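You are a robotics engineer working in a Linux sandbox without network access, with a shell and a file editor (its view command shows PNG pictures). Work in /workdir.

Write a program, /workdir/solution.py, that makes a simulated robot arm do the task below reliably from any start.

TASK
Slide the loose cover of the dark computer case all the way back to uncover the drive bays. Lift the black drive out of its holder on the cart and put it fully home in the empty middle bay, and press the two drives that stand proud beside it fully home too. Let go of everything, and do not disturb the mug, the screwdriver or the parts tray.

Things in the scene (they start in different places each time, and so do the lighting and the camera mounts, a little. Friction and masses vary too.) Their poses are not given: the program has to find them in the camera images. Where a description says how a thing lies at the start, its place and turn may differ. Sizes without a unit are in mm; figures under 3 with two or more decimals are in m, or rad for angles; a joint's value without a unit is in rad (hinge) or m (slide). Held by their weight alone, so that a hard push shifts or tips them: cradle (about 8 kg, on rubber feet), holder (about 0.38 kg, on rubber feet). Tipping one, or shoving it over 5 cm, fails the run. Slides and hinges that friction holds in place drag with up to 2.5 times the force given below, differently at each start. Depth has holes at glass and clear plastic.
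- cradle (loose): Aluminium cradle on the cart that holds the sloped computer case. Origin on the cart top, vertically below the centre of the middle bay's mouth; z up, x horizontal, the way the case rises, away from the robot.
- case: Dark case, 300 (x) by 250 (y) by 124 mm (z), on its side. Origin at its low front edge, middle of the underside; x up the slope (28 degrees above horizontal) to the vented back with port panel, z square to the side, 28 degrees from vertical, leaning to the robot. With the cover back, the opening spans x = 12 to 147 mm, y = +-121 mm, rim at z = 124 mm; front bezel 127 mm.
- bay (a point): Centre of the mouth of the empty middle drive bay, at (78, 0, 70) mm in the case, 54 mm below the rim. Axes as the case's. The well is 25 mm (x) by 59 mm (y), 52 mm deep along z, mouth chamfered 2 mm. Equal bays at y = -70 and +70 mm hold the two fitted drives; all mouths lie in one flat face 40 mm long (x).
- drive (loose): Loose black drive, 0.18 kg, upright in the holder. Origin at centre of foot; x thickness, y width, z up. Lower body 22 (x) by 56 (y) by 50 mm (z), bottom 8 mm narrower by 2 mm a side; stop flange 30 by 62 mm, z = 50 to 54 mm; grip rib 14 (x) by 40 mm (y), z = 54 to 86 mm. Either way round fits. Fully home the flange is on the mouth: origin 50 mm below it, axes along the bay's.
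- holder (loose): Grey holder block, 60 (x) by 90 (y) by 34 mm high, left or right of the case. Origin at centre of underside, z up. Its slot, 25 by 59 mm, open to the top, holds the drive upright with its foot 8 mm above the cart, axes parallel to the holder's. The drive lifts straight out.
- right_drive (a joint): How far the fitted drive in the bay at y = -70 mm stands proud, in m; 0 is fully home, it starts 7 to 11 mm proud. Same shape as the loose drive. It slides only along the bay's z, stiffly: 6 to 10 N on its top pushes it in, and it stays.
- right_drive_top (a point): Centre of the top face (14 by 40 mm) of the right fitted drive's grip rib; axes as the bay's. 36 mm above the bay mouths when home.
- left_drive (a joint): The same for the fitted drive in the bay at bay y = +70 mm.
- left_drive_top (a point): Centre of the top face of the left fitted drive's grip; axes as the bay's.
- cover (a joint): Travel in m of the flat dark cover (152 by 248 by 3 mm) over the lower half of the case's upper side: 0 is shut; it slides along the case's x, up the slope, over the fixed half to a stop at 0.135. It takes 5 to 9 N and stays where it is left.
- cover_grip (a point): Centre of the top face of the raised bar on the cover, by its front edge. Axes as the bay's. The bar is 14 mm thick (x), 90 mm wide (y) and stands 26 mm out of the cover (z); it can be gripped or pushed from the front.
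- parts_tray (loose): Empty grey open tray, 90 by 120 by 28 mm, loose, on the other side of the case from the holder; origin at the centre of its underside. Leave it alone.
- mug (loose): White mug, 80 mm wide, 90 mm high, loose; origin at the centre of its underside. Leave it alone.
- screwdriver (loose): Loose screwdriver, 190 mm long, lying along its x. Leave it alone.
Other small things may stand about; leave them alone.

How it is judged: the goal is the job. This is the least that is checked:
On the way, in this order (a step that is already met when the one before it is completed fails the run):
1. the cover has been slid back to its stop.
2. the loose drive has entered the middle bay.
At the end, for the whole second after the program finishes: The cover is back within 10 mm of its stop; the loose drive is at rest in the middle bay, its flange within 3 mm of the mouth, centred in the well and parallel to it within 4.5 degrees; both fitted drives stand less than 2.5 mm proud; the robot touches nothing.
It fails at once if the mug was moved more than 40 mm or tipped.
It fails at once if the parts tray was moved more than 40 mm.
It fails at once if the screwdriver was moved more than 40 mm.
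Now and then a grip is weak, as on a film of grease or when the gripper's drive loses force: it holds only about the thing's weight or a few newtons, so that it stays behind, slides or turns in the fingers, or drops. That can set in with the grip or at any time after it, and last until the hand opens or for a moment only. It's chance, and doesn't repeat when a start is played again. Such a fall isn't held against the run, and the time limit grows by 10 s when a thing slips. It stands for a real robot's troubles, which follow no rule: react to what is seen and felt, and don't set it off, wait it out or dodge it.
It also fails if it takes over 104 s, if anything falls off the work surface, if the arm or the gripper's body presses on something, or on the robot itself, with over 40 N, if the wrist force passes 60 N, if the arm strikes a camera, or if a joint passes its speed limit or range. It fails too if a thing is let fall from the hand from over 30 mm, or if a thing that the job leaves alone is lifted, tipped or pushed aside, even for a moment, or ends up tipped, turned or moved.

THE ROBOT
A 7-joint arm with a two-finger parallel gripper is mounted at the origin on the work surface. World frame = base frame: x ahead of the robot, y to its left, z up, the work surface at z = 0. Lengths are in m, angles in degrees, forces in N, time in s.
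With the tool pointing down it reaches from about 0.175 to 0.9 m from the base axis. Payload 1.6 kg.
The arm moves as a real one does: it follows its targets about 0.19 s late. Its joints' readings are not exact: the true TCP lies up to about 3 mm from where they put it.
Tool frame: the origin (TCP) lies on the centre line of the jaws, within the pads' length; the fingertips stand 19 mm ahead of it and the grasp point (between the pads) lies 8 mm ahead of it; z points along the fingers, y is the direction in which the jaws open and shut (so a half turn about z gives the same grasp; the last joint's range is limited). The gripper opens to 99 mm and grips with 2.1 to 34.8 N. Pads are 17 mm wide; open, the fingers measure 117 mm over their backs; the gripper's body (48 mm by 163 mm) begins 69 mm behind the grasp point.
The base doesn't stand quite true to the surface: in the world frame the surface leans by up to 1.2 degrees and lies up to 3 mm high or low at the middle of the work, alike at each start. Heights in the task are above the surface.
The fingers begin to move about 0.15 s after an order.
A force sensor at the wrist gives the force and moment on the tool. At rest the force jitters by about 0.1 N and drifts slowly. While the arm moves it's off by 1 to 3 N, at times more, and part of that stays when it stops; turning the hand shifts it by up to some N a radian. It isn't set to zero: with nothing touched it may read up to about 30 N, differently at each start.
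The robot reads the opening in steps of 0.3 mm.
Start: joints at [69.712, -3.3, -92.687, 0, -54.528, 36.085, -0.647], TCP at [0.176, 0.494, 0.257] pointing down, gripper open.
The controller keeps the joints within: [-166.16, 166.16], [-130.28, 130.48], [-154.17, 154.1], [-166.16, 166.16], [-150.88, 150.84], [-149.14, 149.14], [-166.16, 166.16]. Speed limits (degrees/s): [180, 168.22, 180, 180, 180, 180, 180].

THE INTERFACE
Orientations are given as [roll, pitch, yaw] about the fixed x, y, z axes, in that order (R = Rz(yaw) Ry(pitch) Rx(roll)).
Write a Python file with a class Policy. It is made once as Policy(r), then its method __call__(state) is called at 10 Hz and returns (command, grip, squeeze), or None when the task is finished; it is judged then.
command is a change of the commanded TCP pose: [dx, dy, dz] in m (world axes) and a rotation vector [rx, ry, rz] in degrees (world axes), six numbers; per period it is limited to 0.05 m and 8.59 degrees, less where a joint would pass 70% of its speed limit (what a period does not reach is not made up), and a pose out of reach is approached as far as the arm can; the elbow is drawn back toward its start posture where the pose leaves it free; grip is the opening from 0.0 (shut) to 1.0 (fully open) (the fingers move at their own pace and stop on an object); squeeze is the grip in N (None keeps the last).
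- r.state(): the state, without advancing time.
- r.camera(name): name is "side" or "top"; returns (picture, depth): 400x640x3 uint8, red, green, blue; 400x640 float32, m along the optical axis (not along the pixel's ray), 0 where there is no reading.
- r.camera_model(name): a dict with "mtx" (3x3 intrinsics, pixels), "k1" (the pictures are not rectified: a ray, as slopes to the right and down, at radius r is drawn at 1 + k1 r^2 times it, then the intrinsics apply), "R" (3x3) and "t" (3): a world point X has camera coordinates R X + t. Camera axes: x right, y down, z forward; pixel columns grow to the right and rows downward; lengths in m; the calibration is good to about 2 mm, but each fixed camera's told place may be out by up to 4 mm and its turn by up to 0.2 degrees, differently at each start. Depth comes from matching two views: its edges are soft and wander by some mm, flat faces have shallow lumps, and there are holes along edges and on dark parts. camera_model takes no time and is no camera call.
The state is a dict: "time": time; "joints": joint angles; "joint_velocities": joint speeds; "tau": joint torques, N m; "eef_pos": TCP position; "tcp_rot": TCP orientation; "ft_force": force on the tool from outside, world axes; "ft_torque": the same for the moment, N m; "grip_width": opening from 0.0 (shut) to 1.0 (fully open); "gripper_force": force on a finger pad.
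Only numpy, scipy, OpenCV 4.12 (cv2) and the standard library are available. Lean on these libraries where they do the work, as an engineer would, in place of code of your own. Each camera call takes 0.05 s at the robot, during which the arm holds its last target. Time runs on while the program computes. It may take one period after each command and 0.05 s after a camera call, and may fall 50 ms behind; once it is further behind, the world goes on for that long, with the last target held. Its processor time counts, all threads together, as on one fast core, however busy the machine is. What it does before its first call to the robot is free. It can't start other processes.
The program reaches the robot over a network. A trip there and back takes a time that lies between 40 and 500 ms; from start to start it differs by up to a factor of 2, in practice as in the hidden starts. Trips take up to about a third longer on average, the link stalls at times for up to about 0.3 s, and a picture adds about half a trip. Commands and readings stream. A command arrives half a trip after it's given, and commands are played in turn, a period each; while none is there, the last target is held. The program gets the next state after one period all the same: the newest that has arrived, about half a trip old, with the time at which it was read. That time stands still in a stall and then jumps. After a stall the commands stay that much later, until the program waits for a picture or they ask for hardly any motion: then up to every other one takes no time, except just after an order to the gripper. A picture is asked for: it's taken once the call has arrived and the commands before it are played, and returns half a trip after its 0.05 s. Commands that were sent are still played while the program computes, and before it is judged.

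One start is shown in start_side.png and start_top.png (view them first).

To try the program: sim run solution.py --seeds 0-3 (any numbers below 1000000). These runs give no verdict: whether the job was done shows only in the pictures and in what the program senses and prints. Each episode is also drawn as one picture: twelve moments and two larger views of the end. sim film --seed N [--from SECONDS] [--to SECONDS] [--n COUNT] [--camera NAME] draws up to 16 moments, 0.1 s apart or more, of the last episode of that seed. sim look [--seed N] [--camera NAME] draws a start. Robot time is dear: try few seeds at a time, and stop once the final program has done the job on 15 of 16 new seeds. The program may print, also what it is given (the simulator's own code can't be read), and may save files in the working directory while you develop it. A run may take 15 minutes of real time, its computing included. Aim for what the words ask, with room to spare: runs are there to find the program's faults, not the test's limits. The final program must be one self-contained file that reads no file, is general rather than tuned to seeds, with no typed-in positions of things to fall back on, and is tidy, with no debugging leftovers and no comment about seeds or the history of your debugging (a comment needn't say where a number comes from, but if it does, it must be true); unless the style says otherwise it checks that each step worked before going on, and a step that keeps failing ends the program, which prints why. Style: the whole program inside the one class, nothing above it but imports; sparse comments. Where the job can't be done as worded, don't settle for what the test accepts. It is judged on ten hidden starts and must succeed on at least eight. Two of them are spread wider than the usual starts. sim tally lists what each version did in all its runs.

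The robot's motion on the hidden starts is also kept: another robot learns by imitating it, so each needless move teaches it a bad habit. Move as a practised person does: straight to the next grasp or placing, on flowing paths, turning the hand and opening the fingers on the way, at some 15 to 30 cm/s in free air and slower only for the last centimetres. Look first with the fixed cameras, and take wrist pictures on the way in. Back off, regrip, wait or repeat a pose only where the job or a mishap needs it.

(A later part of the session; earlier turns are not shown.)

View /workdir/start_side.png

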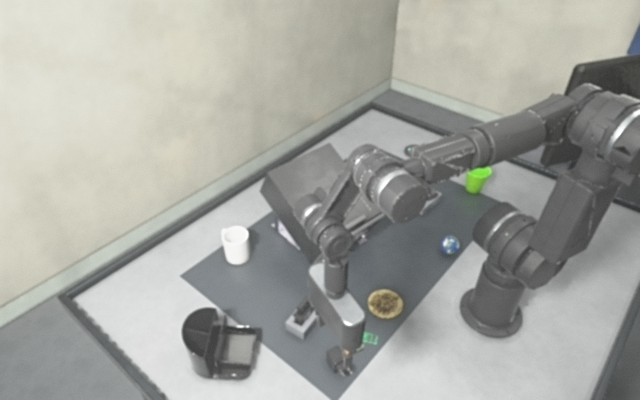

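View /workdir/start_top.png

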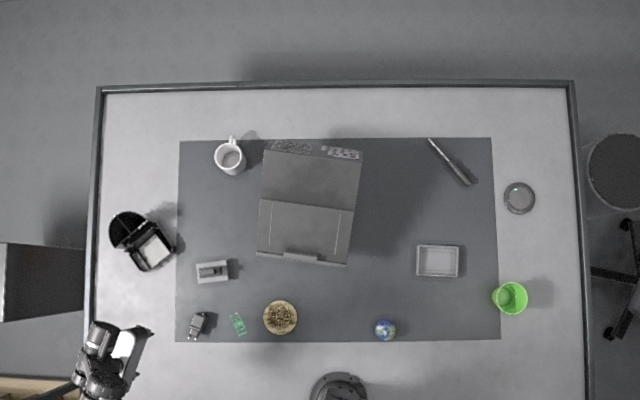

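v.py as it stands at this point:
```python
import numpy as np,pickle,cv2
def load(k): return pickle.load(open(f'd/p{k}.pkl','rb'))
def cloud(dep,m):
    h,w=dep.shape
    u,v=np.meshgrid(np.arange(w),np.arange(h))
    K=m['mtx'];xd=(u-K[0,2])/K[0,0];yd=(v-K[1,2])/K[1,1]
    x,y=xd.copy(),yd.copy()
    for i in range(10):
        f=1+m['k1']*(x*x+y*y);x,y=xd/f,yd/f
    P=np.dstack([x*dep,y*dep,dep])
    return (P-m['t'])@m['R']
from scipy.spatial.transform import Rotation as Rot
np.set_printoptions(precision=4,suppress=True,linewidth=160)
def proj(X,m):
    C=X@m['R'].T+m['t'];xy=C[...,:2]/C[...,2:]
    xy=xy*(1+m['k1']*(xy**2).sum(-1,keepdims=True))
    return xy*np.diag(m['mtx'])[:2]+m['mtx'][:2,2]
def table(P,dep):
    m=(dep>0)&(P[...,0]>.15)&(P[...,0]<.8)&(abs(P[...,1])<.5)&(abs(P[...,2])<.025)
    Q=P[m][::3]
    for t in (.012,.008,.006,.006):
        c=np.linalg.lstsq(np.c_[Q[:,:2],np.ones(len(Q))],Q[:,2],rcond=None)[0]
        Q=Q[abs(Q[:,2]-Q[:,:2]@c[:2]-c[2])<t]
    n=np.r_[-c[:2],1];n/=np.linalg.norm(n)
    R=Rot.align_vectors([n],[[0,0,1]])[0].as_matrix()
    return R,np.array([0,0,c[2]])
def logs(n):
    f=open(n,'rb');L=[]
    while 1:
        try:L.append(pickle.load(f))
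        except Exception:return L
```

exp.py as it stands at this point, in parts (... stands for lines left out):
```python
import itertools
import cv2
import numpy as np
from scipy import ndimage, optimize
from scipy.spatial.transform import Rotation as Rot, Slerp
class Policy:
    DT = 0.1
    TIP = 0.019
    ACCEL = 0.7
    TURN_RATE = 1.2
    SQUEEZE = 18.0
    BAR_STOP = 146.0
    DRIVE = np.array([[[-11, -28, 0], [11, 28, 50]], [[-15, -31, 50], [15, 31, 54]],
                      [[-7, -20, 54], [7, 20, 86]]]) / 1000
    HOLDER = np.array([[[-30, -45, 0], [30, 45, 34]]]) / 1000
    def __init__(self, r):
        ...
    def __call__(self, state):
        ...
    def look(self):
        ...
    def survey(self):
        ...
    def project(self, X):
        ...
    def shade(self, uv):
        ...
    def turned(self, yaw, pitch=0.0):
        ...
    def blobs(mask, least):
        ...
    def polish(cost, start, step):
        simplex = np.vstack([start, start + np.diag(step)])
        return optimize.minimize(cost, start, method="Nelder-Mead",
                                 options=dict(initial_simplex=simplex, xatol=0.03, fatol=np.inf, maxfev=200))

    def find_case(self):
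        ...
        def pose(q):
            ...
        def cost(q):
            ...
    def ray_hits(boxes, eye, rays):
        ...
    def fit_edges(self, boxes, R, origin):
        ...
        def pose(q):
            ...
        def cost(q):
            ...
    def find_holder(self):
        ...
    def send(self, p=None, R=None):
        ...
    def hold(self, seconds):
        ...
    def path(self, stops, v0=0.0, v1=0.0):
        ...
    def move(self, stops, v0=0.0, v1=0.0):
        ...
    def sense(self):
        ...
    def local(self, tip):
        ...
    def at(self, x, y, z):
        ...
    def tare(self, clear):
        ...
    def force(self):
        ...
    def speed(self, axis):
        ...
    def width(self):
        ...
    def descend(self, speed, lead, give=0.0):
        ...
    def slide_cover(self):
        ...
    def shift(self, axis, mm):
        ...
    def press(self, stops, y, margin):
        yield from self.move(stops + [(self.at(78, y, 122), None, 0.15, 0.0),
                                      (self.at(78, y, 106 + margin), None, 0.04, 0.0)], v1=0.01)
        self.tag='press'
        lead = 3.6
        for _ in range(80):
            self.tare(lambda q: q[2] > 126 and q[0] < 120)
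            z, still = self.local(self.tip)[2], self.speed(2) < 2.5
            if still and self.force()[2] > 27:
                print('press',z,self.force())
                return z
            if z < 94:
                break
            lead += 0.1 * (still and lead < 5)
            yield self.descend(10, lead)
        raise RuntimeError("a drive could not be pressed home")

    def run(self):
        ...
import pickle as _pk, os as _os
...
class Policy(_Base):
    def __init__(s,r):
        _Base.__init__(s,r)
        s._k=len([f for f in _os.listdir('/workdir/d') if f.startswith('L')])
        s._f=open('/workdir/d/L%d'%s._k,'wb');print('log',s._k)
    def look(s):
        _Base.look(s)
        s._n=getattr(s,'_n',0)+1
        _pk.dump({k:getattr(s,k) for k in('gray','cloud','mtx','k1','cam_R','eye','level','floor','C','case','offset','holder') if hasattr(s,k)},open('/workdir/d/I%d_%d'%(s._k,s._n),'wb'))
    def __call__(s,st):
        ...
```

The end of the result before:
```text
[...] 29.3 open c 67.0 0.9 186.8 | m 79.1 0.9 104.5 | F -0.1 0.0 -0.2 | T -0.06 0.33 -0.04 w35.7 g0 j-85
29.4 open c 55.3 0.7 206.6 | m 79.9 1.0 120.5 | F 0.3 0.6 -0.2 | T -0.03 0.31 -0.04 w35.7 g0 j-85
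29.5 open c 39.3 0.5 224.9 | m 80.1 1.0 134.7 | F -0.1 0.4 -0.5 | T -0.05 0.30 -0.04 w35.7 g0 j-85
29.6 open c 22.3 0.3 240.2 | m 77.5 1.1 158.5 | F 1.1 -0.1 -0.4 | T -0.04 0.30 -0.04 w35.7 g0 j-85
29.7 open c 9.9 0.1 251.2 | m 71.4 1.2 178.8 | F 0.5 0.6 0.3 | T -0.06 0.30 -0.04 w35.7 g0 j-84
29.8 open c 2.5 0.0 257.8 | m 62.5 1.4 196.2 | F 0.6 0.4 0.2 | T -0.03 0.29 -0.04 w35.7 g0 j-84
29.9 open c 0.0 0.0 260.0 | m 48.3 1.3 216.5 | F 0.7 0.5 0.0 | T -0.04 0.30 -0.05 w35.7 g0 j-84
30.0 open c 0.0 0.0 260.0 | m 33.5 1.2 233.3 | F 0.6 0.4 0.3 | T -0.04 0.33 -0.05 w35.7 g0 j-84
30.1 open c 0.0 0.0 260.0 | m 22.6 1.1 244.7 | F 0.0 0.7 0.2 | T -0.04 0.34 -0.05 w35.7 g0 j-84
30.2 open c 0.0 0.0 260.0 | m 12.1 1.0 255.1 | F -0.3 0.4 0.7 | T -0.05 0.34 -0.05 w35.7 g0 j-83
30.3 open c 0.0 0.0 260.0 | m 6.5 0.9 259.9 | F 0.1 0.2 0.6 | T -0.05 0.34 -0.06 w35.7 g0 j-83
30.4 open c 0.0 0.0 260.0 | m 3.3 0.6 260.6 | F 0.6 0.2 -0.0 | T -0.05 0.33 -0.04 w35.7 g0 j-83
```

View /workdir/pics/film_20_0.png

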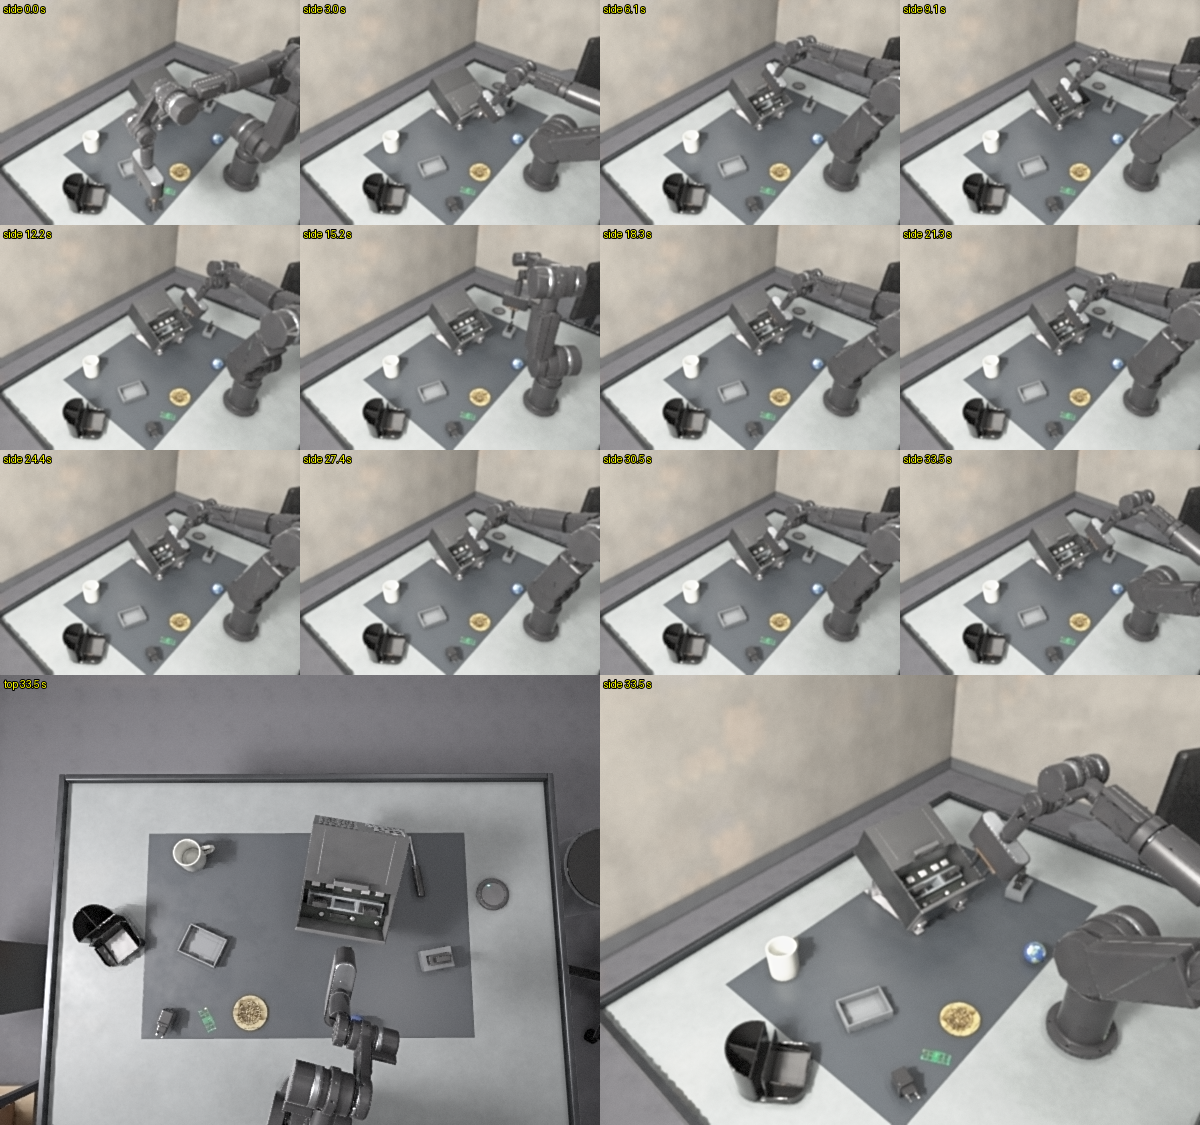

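```bash
cd /workdir; python3 - <<'E'
from v import *
ims=[]
for k in (2,3,4,5):
    d=pickle.load(open(f'd/I{k}_2','rb'));L=(d['cloud']+d['offset']-d['case'])@d['C']*1e3
    print(k,d['offset'],[np.percentile(L[(abs(L[...,0]-78)<8)&(abs(L[...,1]-y)<16)][:,2],[50,80]).round(1) for y in(-70,0,70)],np.percentile(L[(abs(L[...,0]-157)<8)&(abs(L[...,1])<35)][:,2],80))
    u,v=np.argwhere((abs(L[...,0]-78)<5)&(abs(L[...,1])<5))[0][::-1]
    z=cv2.applyColorMap(np.clip(np.nan_to_num(L[...,2])/160*255,0,255).astype('u1'),cv2.COLORMAP_TURBO)
    g=cv2.cvtColor(np.clip((np.exp(d['gray'])-30)*1.8,0,255).astype('u1'),cv2.COLOR_GRAY2BGR)
    ims.append(np.hstack([cv2.resize(a[v-35:v+40,u-65:u+65],None,fx=4,fy=4,interpolation=cv2.INTER_CUBIC) for a in(g,z)]))
cv2.imwrite('a.png',np.vstack(ims))
E
```

View /workdir/a.png

```text
2 [-0.0059  0.0009 -0.0021] [array([558.7, 572.4]), array([386.5, 422.4]), array([ 97.8, 105.1])] 154.2791074441216
3 [0.0006 0.0001 0.0002] [array([ 97.6, 106.3]), array([385.3, 422.4]), array([ 98.7, 106.6])] 153.17368937063335
4 [-0.0015 -0.     -0.001 ] [array([ 97.7, 104.6]), array([385.2, 419.8]), array([ 98.1, 105.6])] 152.21318544655222
5 [-0.0039  0.0007 -0.0031] [array([ 94.6, 104.2]), array([401.5, 425.3]), array([101. , 105.8])] 152.69052076591973
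```

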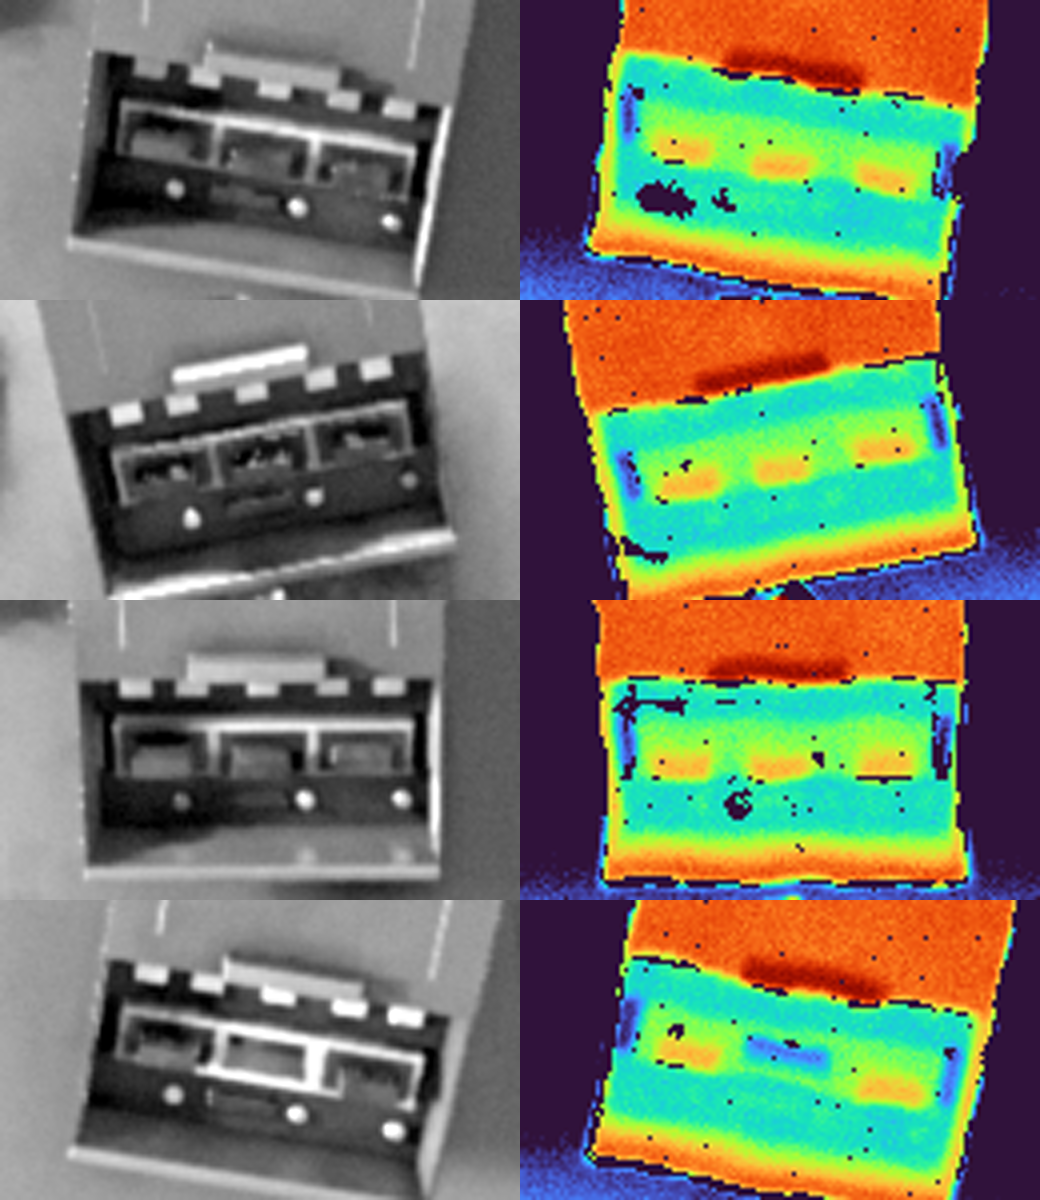

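```bash
cd /workdir; cat > solution.py <<'E'
import itertools

import cv2
import numpy as np
from scipy import ndimage, optimize
from scipy.spatial.transform import Rotation as Rot, Slerp


class Policy:
    """Opens the cover, presses the fitted drives home, then fits the loose drive.

    Positions are of the fingertips: in m in the world, in mm in the case's frame.
    The cover's stop and a fitted drive's top tie the camera's view to the arm by touch.
    """

    DT = 0.1
    TIP = 0.019
    ACCEL = 0.7
    FAST = 0.28
    TURN_RATE = 1.2
    FIRM, LIGHT = 30.0, 9.0
    GRIP_HEIGHT = 0.064  # fingertips above the drive's foot
    BAR_STOP = 146.4  # case x of the shut fingertips with the cover at its stop
    RIB_HOME = 106.0  # case z of a seated drive's top
    DRIVE = np.array([[[-11, -28, 0], [11, 28, 50]], [[-15, -31, 50], [15, 31, 54]],
                      [[-7, -20, 54], [7, 20, 86]]]) / 1000
    HOLDER = np.array([[[-30, -45, 0], [30, 45, 34]]]) / 1000
    HAND = np.array([[0, -1, 0], [-1, 0, 0], [0, 0, -1.0]])  # jaws across a part's x
    HALF_TURN = np.diag([-1.0, -1.0, 1.0])

    def __init__(self, r):
        self.r = r
        self.grip, self.squeeze = 1.0, self.FIRM
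        self.past = []
        self.offset = np.zeros(3)
        self.zero = np.zeros(6)
        self.steps = self.run()

    def __call__(self, state):
        self.s = state
        self.turn = Rot.from_euler("xyz", state["tcp_rot"], degrees=True).as_matrix()
        self.tip = state["eef_pos"] + self.turn[:, 2] * self.TIP
        self.width = state["grip_width"] * 99
        self.past.append((state["time"], self.tip, np.r_[state["ft_force"], state["ft_torque"]]))
        try:
            return next(self.steps, None)
        except RuntimeError as why:
            print("Giving up:", why)
            return None

    # ---- seeing

    def look(self):
        picture, depth = self.r.camera("top")
        self.gray = cv2.GaussianBlur(np.log(picture.astype(np.float32).mean(2) + 10), (0, 0), 0.5)
        self.depth = np.where(depth > 0, depth, np.nan)

    def cloud(self):
        return self.eye + self.rays * self.depth[..., None]

    def survey(self):
        """Take a picture and find the work surface in it."""
        m = self.r.camera_model("top")
        self.mtx, self.k1, self.cam_R = m["mtx"], m["k1"], m["R"]
        self.eye = -m["t"] @ m["R"]
        uv = np.dstack(np.meshgrid(np.arange(640.0), np.arange(400.0))).reshape(-1, 1, 2)
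        xy = cv2.undistortPoints(uv, self.mtx, np.array([self.k1, 0, 0, 0])).reshape(400, 640, 2)
        self.rays = np.dstack([xy, np.ones((400, 640))]) @ self.cam_R
        self.look()
        Q = self.cloud()[::2, ::2]
        Q = Q[(abs(Q[..., 0] - 0.48) < 0.33) & (abs(Q[..., 1]) < 0.5) & (abs(Q[..., 2]) < 0.025)]
        for tol in (0.012, 0.008, 0.006, 0.006):
            c = np.linalg.lstsq(np.c_[Q[:, :2], np.ones(len(Q))], Q[:, 2], rcond=None)[0]
            Q = Q[abs(Q[:, 2] - Q[:, :2] @ c[:2] - c[2]) < tol]
        self.level = Rot.align_vectors([[-c[0], -c[1], 1]], [[0, 0, 1]])[0].as_matrix()
        self.up = self.level[:, 2]
        self.floor = np.array([0, 0, c[2]])

    def project(self, X):
        C = (X - self.eye) @ self.cam_R.T
        xy = C[..., :2] / C[..., 2:]
        xy = xy * (1 + self.k1 * (xy ** 2).sum(-1, keepdims=True))
        return xy * np.diag(self.mtx)[:2] + self.mtx[:2, 2]

    def height(self, X):
        return (X - self.floor) @ self.up

    def turned(self, yaw, pitch=0.0):
        return self.level @ Rot.from_euler("ZY", [yaw, pitch], degrees=True).as_matrix()

    @staticmethod
    def sample(image, uv):
        return ndimage.map_coordinates(image, [uv[..., 1], uv[..., 0]], order=1, mode="nearest")

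    @staticmethod
    def blobs(mask, least):
        _, label, stats, _ = cv2.connectedComponentsWithStats(mask.astype(np.uint8))
        return [label == i for i in 1 + np.argsort(-stats[1:, 4]) if stats[i, 4] >= least]

    @staticmethod
    def polish(cost, start, step, tries=200):
        simplex = np.vstack([start, start + np.diag(step)])
        options = dict(initial_simplex=simplex, xatol=0.03, fatol=np.inf, maxfev=tries)
        return optimize.minimize(cost, start, method="Nelder-Mead", options=options)

    @staticmethod
    def ray_hits(boxes, eye, rays):
        """Multiple of each ray at which it meets the nearest box, inf if it misses."""
        a, b = ((boxes[:, :, :, None] - eye[:, None]) / rays.T).swapaxes(0, 1)
        near, far = np.minimum(a, b).max(1), np.maximum(a, b).min(1)
        return np.where(near < far, near, np.inf).min(0)

    def find_case(self):
        X = self.cloud()
        P = (X - self.floor) @ self.level
        tall = self.blobs((P[..., 0] > 0.25) & (P[..., 0] < 1.0) & (abs(P[..., 1]) < 0.45)
                          & (P[..., 2] > 0.125) & (P[..., 2] < 0.33), 4000)
        if not tall:
            return None
        yaw = (cv2.minAreaRect(P[tall[0]][:, :2].astype(np.float32))[2] + 45) % 90 - 45
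        R = self.turned(yaw, -28)
        L = X[tall[0]] @ R
        top = np.median(L[:, 2])
        mid = np.percentile(L[abs(L[:, 2] - top) < 0.008], [1, 99], axis=0).mean(0)
        centre = R @ [mid[0], mid[1], top + 0.001]
        # The two bright lines on the cover fix y and yaw.
        lines = np.array([[[x, y + e, 0] for x in np.linspace(-0.1, -0.005, 40) for y in (-0.09, 0.09)]
                          for e in (-0.004, 0, 0.004)])

        def pose(q):
            return self.turned(yaw + q[0], -28), centre + R[:, 1] * q[1] / 1000

        def cost(q):
            Rq, cq = pose(q)
            return self.sample(self.gray, self.project(lines @ Rq.T + cq)).mean(1) @ [1, -2, 1]

        q = min(itertools.product(np.arange(-4, 4.1, 1), np.arange(-6, 6.1, 1.5)), key=cost)
        Rq, cq = pose(self.polish(cost, np.array(q), [0.4, 0.7]).x)
        return Rq, cq - Rq @ [0.15, 0, 0.127]

    def fit_edges(self, boxes, R, origin):
        """Slide and turn upright boxes on the surface until their edges lie on the picture's."""
        points, along, edge = [], [], []
        for n, (box, axis, i, j) in enumerate(itertools.product(boxes, (0, 1), (0, 1), (0, 1))):
            for t in np.arange(box[0, axis] + 0.003, box[1, axis] - 0.002, 0.002):
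                points.append(np.insert([box[i, 1 - axis], box[j, 2]], axis, t))
                along.append(R[:, axis])
                edge.append(n)
        eye = (self.eye - origin) @ R
        seen = self.ray_hits(boxes + [[3e-4], [-3e-4]], eye, points - eye) > 1
        points, along, edge = np.array(points)[seen] @ R.T, np.array(along)[seen], np.array(edge)[seen]
        d = self.project(points + origin + along * 0.001) - self.project(points + origin)
        across = 0.7 * d[:, ::-1] * [1, -1] / np.linalg.norm(d, axis=1, keepdims=True)

        def pose(q):
            return (Rot.from_rotvec(self.up * q[2], degrees=True).as_matrix(),
                    origin + self.level[:, :2] @ q[:2] / 1000)

        def cost(q):
            turn, place = pose(q)
            uv = self.project(points @ turn.T + place)
            step = self.sample(self.gray, uv + across) - self.sample(self.gray, uv - across)
            return -abs(np.bincount(edge, step)).sum()

        grid = np.array(list(itertools.product(range(-6, 7, 2), range(-6, 7, 2), range(-8, 9, 4))), float)
        fits = [self.polish(cost, q, [1, 1, 1.5]) for q in sorted(grid, key=cost)[:2]]
        turn, place = pose(min(fits, key=lambda f: f.fun).x)
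        return turn @ R, place

    def find_in_holder(self):
        """Pose of the drive if it stands in its holder."""
        X = self.cloud()
        height = self.height(X)
        model = np.vstack([self.HOLDER - [0, 0, 0.008], self.DRIVE])
        best = (np.inf,)
        for blob in self.blobs((height > 0.075) & (X[..., 0] > 0.1) & (abs(X[..., 1]) < 0.7), 15):
            if blob.sum() > 400 or height[blob].max() > 0.115:
                continue
            top = X[blob].mean(0)
            foot = top + self.up * (0.008 - self.height(top))
            u, v = self.project(foot + self.up * 0.03).astype(int)
            rays = X[max(v - 20, 0):v + 21:2, max(u - 20, 0):u + 21:2].reshape(-1, 3) - self.eye
            rays = rays[np.isfinite(rays[:, 0])]
            ground = -self.height(self.eye) / (rays @ self.up)
            for yaw in range(-90, 90, 6):
                R = self.turned(yaw)
                t = np.minimum(self.ray_hits(model, (self.eye - foot) @ R, rays @ R), ground)
                miss = np.minimum(abs(t - 1), 0.015).mean()
                if miss < best[0]:
                    best = miss, R, foot
        return self.fit_edges(model, *best[1:]) if best[0] < 0.0058 else None

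    def seen_top(self, x, y):
        """Case z of what the camera sees at a place in the case."""
        L = self.local(self.cloud() + self.offset)
        z = L[(abs(L[..., 0] - x) < 8) & (abs(L[..., 1] - y) < 16) & (L[..., 2] < 170) & (L[..., 2] > 0)][:, 2]
        return np.percentile(z, 85) if len(z) > 8 else np.nan

    @staticmethod
    def filled(depth):
        nearest = ndimage.distance_transform_edt(np.isnan(depth), return_distances=False, return_indices=True)
        return cv2.medianBlur(depth[tuple(nearest)].astype(np.float32), 3)

    def scene_without_drive(self):
        """Depth of the first picture, with the case opened and the holder emptied."""
        depth = self.filled(self.first_depth)
        X = self.eye + self.rays * depth[..., None]
        near = np.linalg.norm((X - self.first_foot)[..., :2], axis=-1) < 0.05
        depth[near] = np.maximum(depth, (0.034 - self.height(self.eye)) / (self.rays @ self.up))[near]
        corners = [self.at(x, y, 124) - self.offset for x, y in ((4, -123), (310, -123), (310, 123), (4, 123))]
        lid = cv2.fillConvexPoly(np.zeros(depth.shape, np.uint8), self.project(np.array(corners)).round().astype(np.int32), 1)
        return np.where(lid > 0, self.filled(self.open_depth), depth)

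    def find_fallen(self, scene):
        """Pose of the drive wherever it lies, from what is new in the depth picture."""
        depth = self.filled(self.depth)
        X = self.eye + self.rays * depth[..., None]
        new = (scene - depth > 0.010) & (X[..., 0] > 0.22) & (self.height(X) < 0.3) & (self.height(X) > 0.008)
        new = cv2.morphologyEx(new.astype(np.uint8), cv2.MORPH_OPEN, np.ones((5, 5), np.uint8))
        blobs = self.blobs(new, 80)
        if not blobs:
            return None
        centre = X[blobs[0]].mean(0)
        u, v = self.project(centre).astype(int)
        window = np.s_[max(v - 28, 0):v + 29:2, max(u - 28, 0):u + 29:2]
        rays, seen, behind = self.rays[window].reshape(-1, 3), depth[window].ravel(), scene[window].ravel()
        model = self.DRIVE - [0, 0, 0.04]

        def render(R, place):
            return np.minimum(self.ray_hits(model, (self.eye - place) @ R, rays @ R), behind)

        def miss(R, place):
            d = ndimage.gaussian_filter(render(R, place).reshape(depth[window].shape), 0.6).ravel()
            return np.log1p(((d - seen) / 0.006) ** 2).sum()

        starts = []
        for angles in itertools.product(range(0, 360, 20), (0, 30, 60, 86, 115), (0, 45, 90, 135)):
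            R, place = Rot.from_euler("ZYZ", angles, degrees=True).as_matrix(), centre.copy()
            for _ in range(2):
                t = render(R, place)
                hit = behind - t > 0.010
                if hit.any():
                    place += centre - self.eye - (rays[hit] * t[hit, None]).mean(0)
            starts.append((miss(R, place), R, place))
        for keep in (8, 2):
            fits = []
            for _, R, place in sorted(starts, key=lambda s: s[0])[:keep]:
                def pose(q):
                    return Rot.from_rotvec(q[:3], degrees=True).as_matrix() @ R, place + q[3:] / 1000
                fit = self.polish(lambda q: miss(*pose(q)), np.zeros(6), [10, 10, 10, 4, 4, 4], 250)
                fits.append((fit.fun, *pose(fit.x)))
            starts = fits
        _, R, place = min(starts, key=lambda s: s[0])
        return R, place - R[:, 2] * 0.04

    # ---- moving

    def send(self, p=None, R=None):
        p = self.p if p is None else p
        R = self.R if R is None else R
        shift = p - self.p - self.TIP * (R - self.R)[:, 2]
        turn = Rot.from_matrix(R @ self.R.T).as_rotvec(degrees=True)
        self.p, self.R = p, R
        return np.r_[shift, turn], self.grip, self.squeeze

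    def wait(self, seconds, until=lambda: False):
        for _ in range(round(seconds / self.DT)):
            if until():
                return True
            yield self.send()
        return until()

    def path(self, stops, end_speed=0.0):
        """Poses, one a period, through stops of (position, orientation or None, speed, corner radius)."""
        P = np.array([self.p] + [s[0] for s in stops])
        legs = np.linalg.norm(np.diff(P, axis=0), axis=1) + 1e-6
        knots = np.r_[0, np.cumsum(legs)]
        u = np.linspace(0, knots[-1], 600)
        X = np.column_stack([np.interp(u, knots, column) for column in P.T])
        for i, stop in enumerate(stops[:-1], 1):
            a = min(stop[3], legs[i - 1] * (1 if i == 1 else 0.5))
            b = min(stop[3], legs[i] * (1 if i == len(stops) - 1 else 0.5))
            m = (u > knots[i] - a) & (u < knots[i] + b)
            t = (u[m, None] - knots[i] + a) / (a + b + 1e-9)
            X[m] = P[i] + (1 - t) ** 2 * (P[i - 1] - P[i]) * a / legs[i - 1] + t ** 2 * (P[i + 1] - P[i]) * b / legs[i]
        keys = [(0.0, self.R)] + [(k, s[1]) for k, s in zip(knots[1:], stops) if s[1] is not None]
        keys.append((knots[-1] + 1, keys[-1][1]))
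        turn = Slerp([k for k, _ in keys], Rot.from_matrix([R for _, R in keys]))
        eased = u + ndimage.gaussian_filter1d(np.pad(u, 60, "reflect", reflect_type="odd"), 15)[60:-60] - u
        eased = np.clip(eased, 0, None)
        ds = np.linalg.norm(np.diff(X, axis=0), axis=1) + 1e-9
        angle = (turn(u[1:]) * turn(u[:-1]).inv()).magnitude() + 1e-9
        bend = np.r_[0, np.linalg.norm(np.diff(np.diff(X, axis=0) / ds[:, None], axis=0), axis=1)] / ds + 1e-9
        v = np.array([s[2] for s in stops])[np.searchsorted(knots, u[1:] - 1e-9) - 1]
        v = np.minimum.reduce([v, self.TURN_RATE * ds / angle, np.sqrt(self.ACCEL / bend)])
        v = np.r_[0, v[:-1], end_speed]
        for i in range(len(ds)):
            v[i + 1] = min(v[i + 1], np.sqrt(v[i] ** 2 + 2 * self.ACCEL * ds[i]))
        for i in reversed(range(len(ds))):
            v[i] = min(v[i], np.sqrt(v[i + 1] ** 2 + 2 * self.ACCEL * ds[i]))
        t = np.r_[0, np.cumsum(2 * ds / (v[1:] + v[:-1]))]
        ticks = np.linspace(0, t[-1], int(t[-1] / self.DT) + 2)[1:]
        points = np.column_stack([np.interp(ticks, t, column) for column in X.T])
        turns = turn(np.interp(ticks, t, u))
        return zip(points, turns.as_matrix())

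    def move(self, stops, end_speed=0.0):
        for p, R in self.path(stops, end_speed):
            yield self.send(p, R)

    def arrive(self):
        """Wait for the arm; if it fell short, command it the rest of the way."""
        p, R = self.p, self.R
        for _ in range(3):
            if (yield from self.wait(1.3, lambda: np.linalg.norm(self.tip - p) < 0.003
                                     and Rot.from_matrix(self.turn @ R.T).magnitude() < 0.03)):
                return
            self.p, self.R = self.tip, self.turn
            yield from self.move([(p, R, 0.1, 0)])
        raise RuntimeError("the arm cannot reach the pose it needs")

    @staticmethod
    def wrist(p, R):
        """Rough angle of the last joint at a pose."""
        x = Rot.align_vectors([[0, 0, -1]], [R[:, 2]])[0].apply(R[:, 0])
        return np.degrees(np.arctan2(p[1], p[0]) - np.arctan2(x[1], x[0])) % 360 - 180

    def either_way(self, p, R, prefer):
        """R or its half turn, whichever keeps the last joint in range and near an angle."""
        return min((R, R @ self.HALF_TURN),
                   key=lambda Q: abs(self.wrist(p, Q) - prefer) + 360 * (abs(self.wrist(p, Q)) > 150))

    def swing(self, start, p, R, radius):
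        """Stops from start to a pose, turning the hand the way the last joint allows."""
        a, b = self.wrist(start, self.R), self.wrist(p, R)
        mid = (start + p) / 2
        yaw = np.degrees(np.arctan2(mid[1], mid[0])) - 180 - (a + b) / 2
        down = Rot.from_euler("xz", [180, yaw], degrees=True).as_matrix()
        far = Rot.from_matrix(R @ self.R.T).magnitude() > 2 or abs(a - b) > 150
        return [(mid, down, self.FAST, 0)] * bool(far) + [(p, R, self.FAST, radius)]

    def local(self, X):
        return (X - self.case) @ self.C * 1000

    def at(self, x, y, z):
        return self.case + self.C @ [x, y, z] / 1000

    def shift_case(self, axis, mm):
        self.case = self.case + self.C[:, axis] * mm / 1000
        self.offset = self.offset + self.C[:, axis] * mm / 1000

    # ---- feeling

    def tare(self, clear):
        """Zero the wrist sensor on the latest readings taken where nothing was touched."""
        readings = [f for _, tip, f in self.past[-12:] if clear(self.local(tip))]
        if len(readings) >= 3:
            self.zero = np.median(readings[-5:], axis=0)

    def force(self):
        return (self.s["ft_force"] - self.zero[:3]) @ self.C

    def speed(self, axis):
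        now, tip, _ = self.past[-1]
        then, old, _ = next(e for e in reversed(self.past) if e[0] < now - 0.15)
        return abs((tip - old) @ self.C[:, axis]) * 1000 / (now - then)

    def descend(self, speed, lead, free, give=0.0):
        """One step down the bay's axis, yielding sideways.

        Below the height known to be free the target leads the arm by a few mm at most,
        which bounds the force however late the readings come.
        """
        lowest = min(self.local(self.tip)[2], free) - lead
        step = np.clip(self.local(self.p)[2] - lowest, 0, speed * self.DT)
        side = self.force()[:2]
        side = np.clip(give * (side - np.clip(side, -1.5, 1.5)), -0.5, 0.5)
        return self.send(self.p + self.C @ [*side, -step] / 1000)

    def holding(self):
        return self.width > 10

    # ---- the job

    def slide_cover(self):
        self.grip = 0.0
        front = self.at(-55, 25 * np.sign(self.local(self.p)[1]), 155)
        yield from self.move(self.swing(self.p, front, self.T, 0.09)
                             + [(self.at(-2, 0, 139), None, 0.2, 0.01), (self.at(28, 0, 139), None, 0.06, 0)], 0.06)
        speed, drags = 60.0, []
        for _ in range(90):
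            self.tare(lambda q: q[0] < 0)
            f, x, aim = self.force(), self.local(self.tip)[0], self.local(self.p)[0]
            if 45 < x < 128:
                drags.append(-f[0])
            drag = np.median(drags) if drags else 5.0
            if x > self.BAR_STOP - 16 and self.speed(0) < 3 and -f[0] > drag + 3.5:
                self.shift_case(0, x - self.BAR_STOP)
                return
            if -f[0] > 42 or x > self.BAR_STOP + 16:
                break
            # The wrist gives about 1.4 N/mm, so the target runs ahead of the cover.
            left = self.BAR_STOP - 5 + drag / 1.4 - aim
            speed = min(speed + 50, 130, max(15, 4 * left))
            yield self.send(self.p + self.C @ [speed * self.DT, 0, np.clip(0.015 * f[2], -0.3, 0.3)] / 1000)
        raise RuntimeError("the cover did not come to its stop")

    def press(self, stops, y, free, firmly=27):
        """Push the drive at y down with the shut fingers; returns the case z at which it stopped."""
        yield from self.move(stops + [(self.at(78, y, max(122, free + 6)), None, 0.15, 0),
                                      (self.at(78, y, free), None, 0.04, 0)], 0.01)
        lead = 3.6
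        for _ in range(80):
            self.tare(lambda q: q[2] > max(124, free + 4) and q[0] < 130)
            z, still = self.local(self.tip)[2], self.speed(2) < 2.5
            if still and self.force()[2] > firmly:
                return z
            if z < self.RIB_HOME - 13:
                break
            lead += 0.1 * (still and lead < 5 and self.force()[2] > 5)
            yield self.descend(9, lead, free)
        raise RuntimeError("a drive could not be pressed home")

    def press_fitted(self, last):
        def over(a, b):
            return [(self.at(78, a, 134), None, 0.15, 0.015), (self.at(78, b, 136), None, 0.25, 0.015)]

        first = -last
        back = [(self.at(128, 0, 140), None, 0.2, 0.012), (self.at(78, first, 140), None, 0.2, 0.018)]
        z = yield from self.press(back, first, self.RIB_HOME + 5)
        self.shift_case(2, z - self.RIB_HOME)
        z = yield from self.press(over(first, last), last, self.RIB_HOME + 1.5)
        # Both tops must end at one height; the higher one is pressed again, harder.
        if z > self.RIB_HOME + 2:
            z = yield from self.press([], last, z - 1, 34)
        elif z < self.RIB_HOME - 2:
            self.shift_case(2, z - self.RIB_HOME)
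            z = yield from self.press(over(last, first), first, self.RIB_HOME + 1.5, 34)
        if abs(z - self.RIB_HOME) > 2.4:
            raise RuntimeError("the fitted drives do not end at the same height")

    def leave(self):
        """A stop from which the hand can travel: out of the case, or up from the cart."""
        x, y, z = self.local(self.p)
        if -20 < x < 170 and abs(y) < 140 and z < 160:
            return self.at(x, y, 165), self.R, 0.2, 0.04
        return self.p + self.up * max(0.2 - self.height(self.p), 0.02), None, 0.25, 0.05

    def close(self, size):
        self.grip, self.squeeze = 0.0, self.FIRM
        yield from self.wait(2, lambda: self.width < 5 or (self.width < size + 8 and self.s["gripper_force"] > 0.6 * self.FIRM))
        return size - 4 < self.width < size + 8

    def pick(self, R, foot):
        """Grip the upright drive by its rib."""
        foot = foot + self.offset
        grasp = foot + self.up * self.GRIP_HEIGHT
        hand = self.either_way(grasp, R @ self.HAND, self.wrist(self.at(78, 0, 0), self.T))
        stops = []
        if np.linalg.norm(np.cross(self.p - grasp, self.up)) > 0.01:
            out = self.leave()
            stops = [out] + self.swing(out[0], foot + self.up * 0.2, hand, 0.09)
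        if stops or self.height(self.p - grasp + self.floor) > 0.04:
            stops.append((grasp + self.up * 0.033, hand, 0.2, 0))
        for p, Q in self.path(stops + [(grasp, hand, 0.07, 0)]):
            if self.local(p)[2] > 140 or abs(self.local(p)[1]) > 140 or self.local(p)[0] < -20:
                self.grip = 0.45
            yield self.send(p, Q)
        yield self.send()
        self.grip = 0.0
        if self.open_depth is None:
            yield self.send()
            self.look()
            self.open_depth = self.depth
        return (yield from self.close(14))

    def carry(self):
        """Take the drive to just above the bay; stops early if it leaves the fingers."""
        start = self.p
        self.T = self.either_way(self.at(78, 0, 0), self.T, self.wrist(start, self.R))
        top = start + self.up * (0.26 - self.height(start))
        stops = [(start + self.up * 0.03, None, 0.1, 0), (start + self.up * 0.06, self.R, 0.25, 0),
                 (top, None, self.FAST, 0.11)]
        x, y, _ = self.local(top)
        if x > 60:
            stops.append((self.at(70, 0.8 * y, 225), None, self.FAST, 0.05))
        stops += [(self.at(78, 0, 220), self.T, self.FAST, 0.05), (self.at(78, 0, 156), None, 0.15, 0),
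                  (self.at(78, 0, 139), None, 0.05, 0)]
        weakened = False
        for p, R in self.path(stops, 0.01):
            if not self.holding():
                return False
            # After a slip the drive may hang low: a lighter grip lets it give way if it lands early.
            firm = self.s["gripper_force"] > 0.6 * self.squeeze
            if weakened and firm:
                self.squeeze = 1.5 * self.LIGHT
            weakened |= not firm
            yield self.send(p, R)
        return True

    def enter(self):
        """Feel the drive through the mouth, stepping away from any edge it lands on."""
        for _ in range(8):
            for _ in range(60):
                self.tare(lambda q: q[2] > 139)
                f, q = self.force(), self.local(self.tip)
                if not self.holding() or q[2] < 121.5:
                    return self.holding()
                if f[2] > 12 and self.speed(2) < 3:
                    break
                yield self.descend(11, 4.4, 139, 0.08)
            moment = (self.s["ft_torque"] - self.zero[3:]) @ self.C
            lever = 0.19 + (q[2] - 70) / 1000
            x, y = np.array([-lever * f[0] - moment[1], moment[0] - lever * f[1]]) * 1000 / max(f[2], 5)
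            away = -3 * np.clip([x / 7, y / 20], -1, 1) * [1 if abs(y) < 14 else 0.3, 1]
            yield from self.move([(self.at(q[0], q[1], q[2] + 2.5), None, 0.04, 0),
                                  (self.at(*(q[:2] + away), q[2] + 2.5), None, 0.03, 0)])
            yield from self.wait(1, lambda: self.force()[2] < 4)
        raise RuntimeError("the drive does not enter the bay")

    def seat(self):
        """Run the drive down the well; true if its flange was felt to land where it should."""
        self.squeeze = self.LIGHT
        home = 20 + 1000 * self.GRIP_HEIGHT
        speed = 10
        for _ in range(50):
            z = self.local(self.tip)[2]
            if not self.holding() or z < home - 7:
                break
            if self.force()[2] > 7 and (z < home + 4 or self.speed(2) < 2):
                return z < home + 5
            speed = min(speed + 20, np.clip(5 * (self.local(self.p)[2] - home - 2), 9, 60))
            yield self.descend(speed, 3, home + 2, 0.05)
        return False

    def let_go(self):
        self.grip = min((self.width + 22) / 99, 1.0)
        width = self.width
        yield self.send(self.tip)
        if not (yield from self.wait(2, lambda: self.width > width + 8)):
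            raise RuntimeError("the fingers do not open")

    def withdraw(self):
        x, y, _ = self.local(self.p)
        yield from self.move([(self.at(x, y, 190), None, 0.2, 0.06), (self.at(0, 0, 255), None, 0.25, 0)])
        yield from self.wait(0.2)
        self.look()

    def stand_aside(self):
        """Clear the camera's view of the cart and look."""
        out = self.leave()
        bearing = np.copysign(1.0, self.first_foot[1])
        p = np.array([0.34 * np.cos(bearing), 0.34 * np.sin(bearing), max(out[0][2], 0.22)])
        angle = np.clip(self.wrist(self.p, self.R), -120, 120)
        R = Rot.from_euler("xz", [180, np.degrees(bearing) - 180 - angle], degrees=True).as_matrix()
        yield from self.move([out, (p, R, self.FAST, 0)])
        yield from self.arrive()
        self.look()

    def room(self, scene, X):
        """How far each point lies in front of a depth picture's surface."""
        return self.sample(scene, self.project(X)) - (X - self.eye) @ self.cam_R[2]

    def plan_regrasp(self, scene, R, foot):
        """A grasp on the rib, as (tips, hand, size), that is clear of the scene and lets the drive be stood up."""
        body = [[x, y, z] for x in (-0.026, 0.026) for y in np.linspace(-0.085, 0.085, 7) for z in (-0.078, -0.11, -0.15)]
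        body += [[r * np.cos(a), r * np.sin(a), z] for r, z in ((0.045, -0.2), (0.09, -0.28), (0.09, -0.36))
                 for a in np.arange(8) * np.pi / 4]
        options = []
        for (jaw, size), lean in itertools.product(((0, 14), (1, 40)), range(-70, 71, 10)):
            y = R[:, jaw]
            z = Rot.from_rotvec(y * lean, degrees=True).apply(-R[:, 2])
            tips = foot + R[:, 2] * 0.073 + z * 0.007
            fingers = [[x, s * (size / 2000 + w), d] for x in (-0.008, 0.008) for s in (-1, 1)
                       for w in (0.004, 0.016) for d in (-0.002, -0.02, -0.04, -0.06)]
            tilt = np.degrees(np.arccos(-z @ self.up))
            inward = -z[:2] @ tips[:2] / np.linalg.norm(tips[:2])
            for hand in (np.c_[np.cross(y, z), y, z], np.c_[-np.cross(y, z), -y, z]):
                angle = self.wrist(tips, hand)
                if tilt > 62 or inward > 0.72 or abs(angle) > 135:
                    continue
                clash = max(0.004 - self.room(scene, tips + body @ hand.T).min(),
                            -0.002 - self.room(scene, tips + fingers @ hand.T).min(), 0)
                cost = (tilt / 45) ** 2 + (lean / 45) ** 2 + 0.3 * jaw + abs(angle) / 300 + 400 * clash
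                if clash < 0.008:
                    options.append((cost, tips, hand, size))
        return min(options, key=lambda o: o[0])[1:] if options else None

    def free_spot(self, scene):
        """The place on the cart, within easy reach, that is farthest from everything."""
        X = self.eye + self.rays * scene[..., None]
        gap = ndimage.distance_transform_edt(abs(ndimage.uniform_filter(self.height(X), 3)) < 0.007)
        reach = np.linalg.norm(X[..., :2], axis=-1)
        ok = (reach > 0.36) & (reach < 0.55) & (X[..., 0] > 0.28) & (self.local(X)[..., 0] < 60)
        spot = X[np.unravel_index(np.argmax(gap * ok), gap.shape)]
        return spot - self.up * self.height(spot)

    def feel_along(self, direction, distance, limit):
        """Creep in a direction until the force against it passes a limit or the distance is used up."""
        start, rest = self.p, self.s["ft_force"]
        for _ in range(80):
            gone = (self.tip - start) @ direction
            if (rest - self.s["ft_force"]) @ direction > limit or gone > distance - 0.001:
                return
            step = np.clip(min(gone + 0.006, distance) - (self.p - start) @ direction, 0, 0.0015)
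            yield self.send(self.p + direction * step)

    def stand_up(self, scene, R, foot):
        """Pick up the fallen drive and stand it on the cart; returns its pose, or None if it got away."""
        plan = self.plan_regrasp(scene, R, foot)
        if plan is None:
            raise RuntimeError("the drive has fallen where its rib cannot be gripped")
        tips, hand, size = plan
        along = hand[:, 2]
        near = tips + self.offset - along * 0.045
        over = near + self.up * max(0.25 - self.height(near), 0.04)
        self.grip = (size + 22) / 99
        yield from self.move(self.swing(self.p, over, hand, 0.04) + [(near, None, 0.15, 0.015), (near + along * 0.023, None, 0.08, 0)])
        yield from self.arrive()
        yield from self.feel_along(along, 0.022, 6)
        yield self.send(self.tip)
        gripped = yield from self.close(size)
        held_R, held_foot = hand.T @ R, (foot + self.offset - self.tip) @ hand
        held_foot[1] = 0
        yield from self.move([(self.p - along * 0.01 + self.up * 0.025, None, 0.08, 0.015), (over, None, 0.2, 0)])
        if not (gripped and self.holding()):
            return None

        spot = self.free_spot(scene)
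        outward = spot / np.linalg.norm(spot)

        def awkward(yaw):
            Q = self.turned(yaw) @ held_R.T
            angle = self.wrist(spot, Q)
            return -4 * Q[:, 2] @ outward + abs(angle) / 180 + 10 * (abs(angle) > 135)

        stood = self.turned(min(range(0, 360, 15), key=awkward))
        hand = stood @ held_R.T
        down = spot + self.offset - hand @ held_foot
        yield from self.move(self.swing(over, down + self.up * 0.18, hand, 0.08) + [(down + self.up * 0.012, None, 0.15, 0)])
        yield from self.arrive()
        if not self.holding():
            return None
        self.squeeze = self.LIGHT
        yield from self.feel_along(-self.up, 0.03, 4)
        foot = self.tip + hand @ held_foot - self.offset
        yield from self.let_go()
        yield from self.move([(self.p - hand[:, 2] * 0.05, None, 0.12, 0.03), (self.p - hand[:, 2] * 0.05 + self.up * 0.05, None, 0.2, 0)])
        return stood, foot - self.up * self.height(foot)

    def recover(self):
        """Find the drive after losing it; returns a pose at which it stands upright, or None if it is in the bay."""
        for _ in range(3):
            yield from self.stand_aside()
            if self.seen_top(78, 0) > self.RIB_HOME - 6 and self.in_bay():
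                return None
            pose = self.find_in_holder()
            if pose:
                return pose
            scene = self.scene_without_drive()
            pose = self.find_fallen(scene)
            if pose is None:
                continue
            R, foot = pose
            if R[:, 2] @ self.up > 0.96 and self.height(foot) < 0.015:
                return self.turned(np.degrees(np.arctan2(R[1, 0], R[0, 0]))), foot - self.up * self.height(foot)
            pose = yield from self.stand_up(scene, R, foot)
            if pose:
                return pose
        raise RuntimeError("the dropped drive could not be found and picked up")

    def in_bay(self):
        """Whether the last picture shows a rib over the middle bay and nothing lying in front of it."""
        return self.seen_top(78, 0) > self.RIB_HOME - 6 and not self.seen_top(40, 0) > 80

    def press_middle(self):
        self.grip, self.squeeze = 0.0, self.FIRM
        top = self.seen_top(78, 0)
        stops = self.swing(self.p, self.at(70, 0, 200), self.T, 0.04)
        z = yield from self.press(stops, 0, top + 5, 15)
        if abs(z - self.RIB_HOME) > 2.5:
            raise RuntimeError("the loose drive does not go home")
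        yield from self.withdraw()

    def run(self):
        self.p, self.R = self.tip, self.turn
        for _ in range(3):
            self.survey()
            case, drive = self.find_case(), self.find_in_holder()
            if case and drive:
                break
        else:
            raise RuntimeError("the case or the drive is not to be seen")
        self.C, self.case = case
        self.first_depth, self.first_foot, self.open_depth = self.depth, drive[1], None
        self.T = self.C @ self.HAND
        at_holder = self.either_way(drive[1], drive[0] @ self.HAND, self.wrist(self.case, self.T))
        self.T = self.either_way(self.case, self.T, self.wrist(drive[1], at_holder))

        yield from self.slide_cover()
        yield from self.press_fitted(70 * np.sign(self.local(drive[1])[1]))
        for _ in range(4):
            gripped = yield from self.pick(*drive)
            grasp = self.p
            if gripped and (yield from self.carry()):
                seated = (yield from self.enter()) and (yield from self.seat())
                if self.holding():
                    yield from self.let_go()
                yield from self.withdraw()
                if self.in_bay():
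                    if not seated or self.seen_top(78, 0) > self.RIB_HOME + 5:
                        yield from self.press_middle()
                    return
            elif gripped and np.linalg.norm(self.tip - grasp) < 0.045 and self.height(drive[1]) > 0.004:
                continue  # its foot never left the holder's slot
            drive = yield from self.recover()
            if drive is None:
                yield from self.press_middle()
                return
        raise RuntimeError("the drive keeps slipping from the fingers")
E
python3 - <<'E'
s=open('solution.py').read()
s=s.replace('''        eased = u + ndimage.gaussian_filter1d(np.pad(u, 60, "reflect", reflect_type="odd"), 15)[60:-60] - u
        eased = np.clip(eased, 0, None)
''','')
s=s.replace("if self.seen_top(78, 0) > self.RIB_HOME - 6 and self.in_bay():","if self.in_bay():")
open('solution.py','w').write(s)
E
cat > wrap.txt <<'E'

import pickle as _pk, os as _os, time as _tm
_Base=Policy
class Policy(_Base):
    def __init__(s,r):
        _Base.__init__(s,r)
        s._k=0
        while 1:
            try: s._f=open('/workdir/d/L%d'%s._k,'xb');break
            except FileExistsError: s._k+=1
        print('log',s._k);s._t=None;s._o=''
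    def look(s):
        _Base.look(s)
        s._n=getattr(s,'_n',0)+1
        _pk.dump({k:v for k,v in s.__dict__.items() if isinstance(v,(np.ndarray,float)) and k!='rays'},open('/workdir/d/I%d_%d'%(s._k,s._n),'wb'))
    def __call__(s,st):
        c=_Base.__call__(s,st)
        g=s.steps;n=[]
        while g is not None and hasattr(g,'gi_code'):
            n.append(g.gi_code.co_name);g=g.gi_yieldfrom
        if hasattr(s,'case'):
            tag='/'.join(x[:7] for x in n[1:])
            _pk.dump(dict(st,p=s.p,R=s.R,tip=s.tip,tag=tag,g=s.grip,case=(s.C,s.case)),s._f);s._f.flush()
            t='/'.join(x for x in n[1:3] if x not in('move','wait','arrive') or n[1]=='enter' and x=='move')
            if t!=s._t: s._o+=' %s@%.1f(%.0f,%.0f,%.0f)'%(t,st['time'],*s.local(s.tip));s._t=t
            if c is None: print(s._o,'\n offset',(s.offset@s.C*1e3).round(1),'tops',[round(s.seen_top(78,y),1) for y in(-70,0,70)],round(s.seen_top(157,0),1))
        return c
E
cat solution.py wrap.txt > exp.py; sim run exp.py --seeds 5-8
```

```text
seed 5: ran (26.46 s, 0.12 s of it while the program computed)
  peaks (forces smoothed over 0.04 s; joint_speed as a share of its limit): {'wrist_N': 43.31, 'joint_speed': 0.46}
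  printed:
    log 6
     slide_cover@0.0(-195,492,347) press_fitted/press@5.9(146,0,140) pick@12.2(78,70,105) pick/close@14.9(-117,271,134) carry@15.4(-123,271,122) enter@18.3(77,2,164) seat@21.1(78,0,121) let_go@22.6(78,0,85) withdraw@23.1(80,1,85) @24.6(21,1,242) 
     offset [-1.4  0.  -1.4] tops [np.float64(105.9), np.float64(106.7), np.float64(106.1)] 154.3
seed 6: ran (26.71 s, 0.09 s of it while the program computed)
  peaks (forces smoothed over 0.04 s; joint_speed as a share of its limit): {'wrist_N': 43.88, 'joint_speed': 0.48}
  printed:
    log 7
     slide_cover@0.0(-193,514,351) press_fitted/press@5.9(146,0,140) pick@11.8(78,70,106) pick/close@14.5(-58,322,108) carry@15.0(-66,322,93) enter@18.1(77,2,166) seat@21.1(78,0,121) let_go@22.7(78,0,84) withdraw@23.3(79,1,84) @24.8(23,0,240) 
     offset [ 0.4 -0.  -0.3] tops [np.float64(105.9), np.float64(104.9), np.float64(107.0)] 153.9
seed 7: ran (28.67 s, 0.12 s of it while the program computed)
  peaks (forces smoothed over 0.04 s; joint_speed as a share of its limit): {'wrist_N': 40.51, 'joint_speed': 0.29}
  printed:
    log 9
     slide_cover@0.0(-209,555,356) press_fitted/press@6.4(146,-0,140) pick@12.9(78,-70,106) pick/close@15.7(-31,-349,92) carry@16.2(-38,-349,79) enter@19.3(77,-1,165) enter/move@21.4(79,1,128) enter@21.8(78,1,124) seat@23.4(79,4,121) let_go@24.8(79,4,86) withdraw@25.3(81,4,86) @26.8(18,0,245) 
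     offset [-0.6  0.  -3. ] tops [np.float64(104.3), np.float64(104.3), np.float64(106.2)] 153.6
seed 8: ran (27.53 s, 0.2 s of it while the program computed)
  peaks (forces smoothed over 0.04 s; joint_speed as a share of its limit): {'wrist_N': 36.18, 'joint_speed': 0.31}
  printed:
    log 8
     slide_cover@0.0(-216,421,357) press_fitted/press@5.5(146,0,140) pick@11.8(78,70,106) pick/close@14.4(-20,280,78) carry@14.9(-24,280,70) enter@18.0(76,1,158) enter/move@20.1(79,-0,127) enter@20.5(79,-2,126) seat@22.2(78,-3,121) let_go@23.7(79,-3,85) withdraw@24.2(81,-3,85) @25.7(17,0,246) 
     offset [-3.   0.  -1.5] tops [np.float64(103.2), np.float64(106.8), np.float64(103.4)] 154.1
seed 5 drawn, picture: /workdir/pics/film_24_5.png
seed 6 drawn, picture: /workdir/pics/film_24_6.png
seed 7 drawn, picture: /workdir/pics/film_24_7.png
seed 8 drawn, picture: /workdir/pics/film_24_8.png
4 run
```

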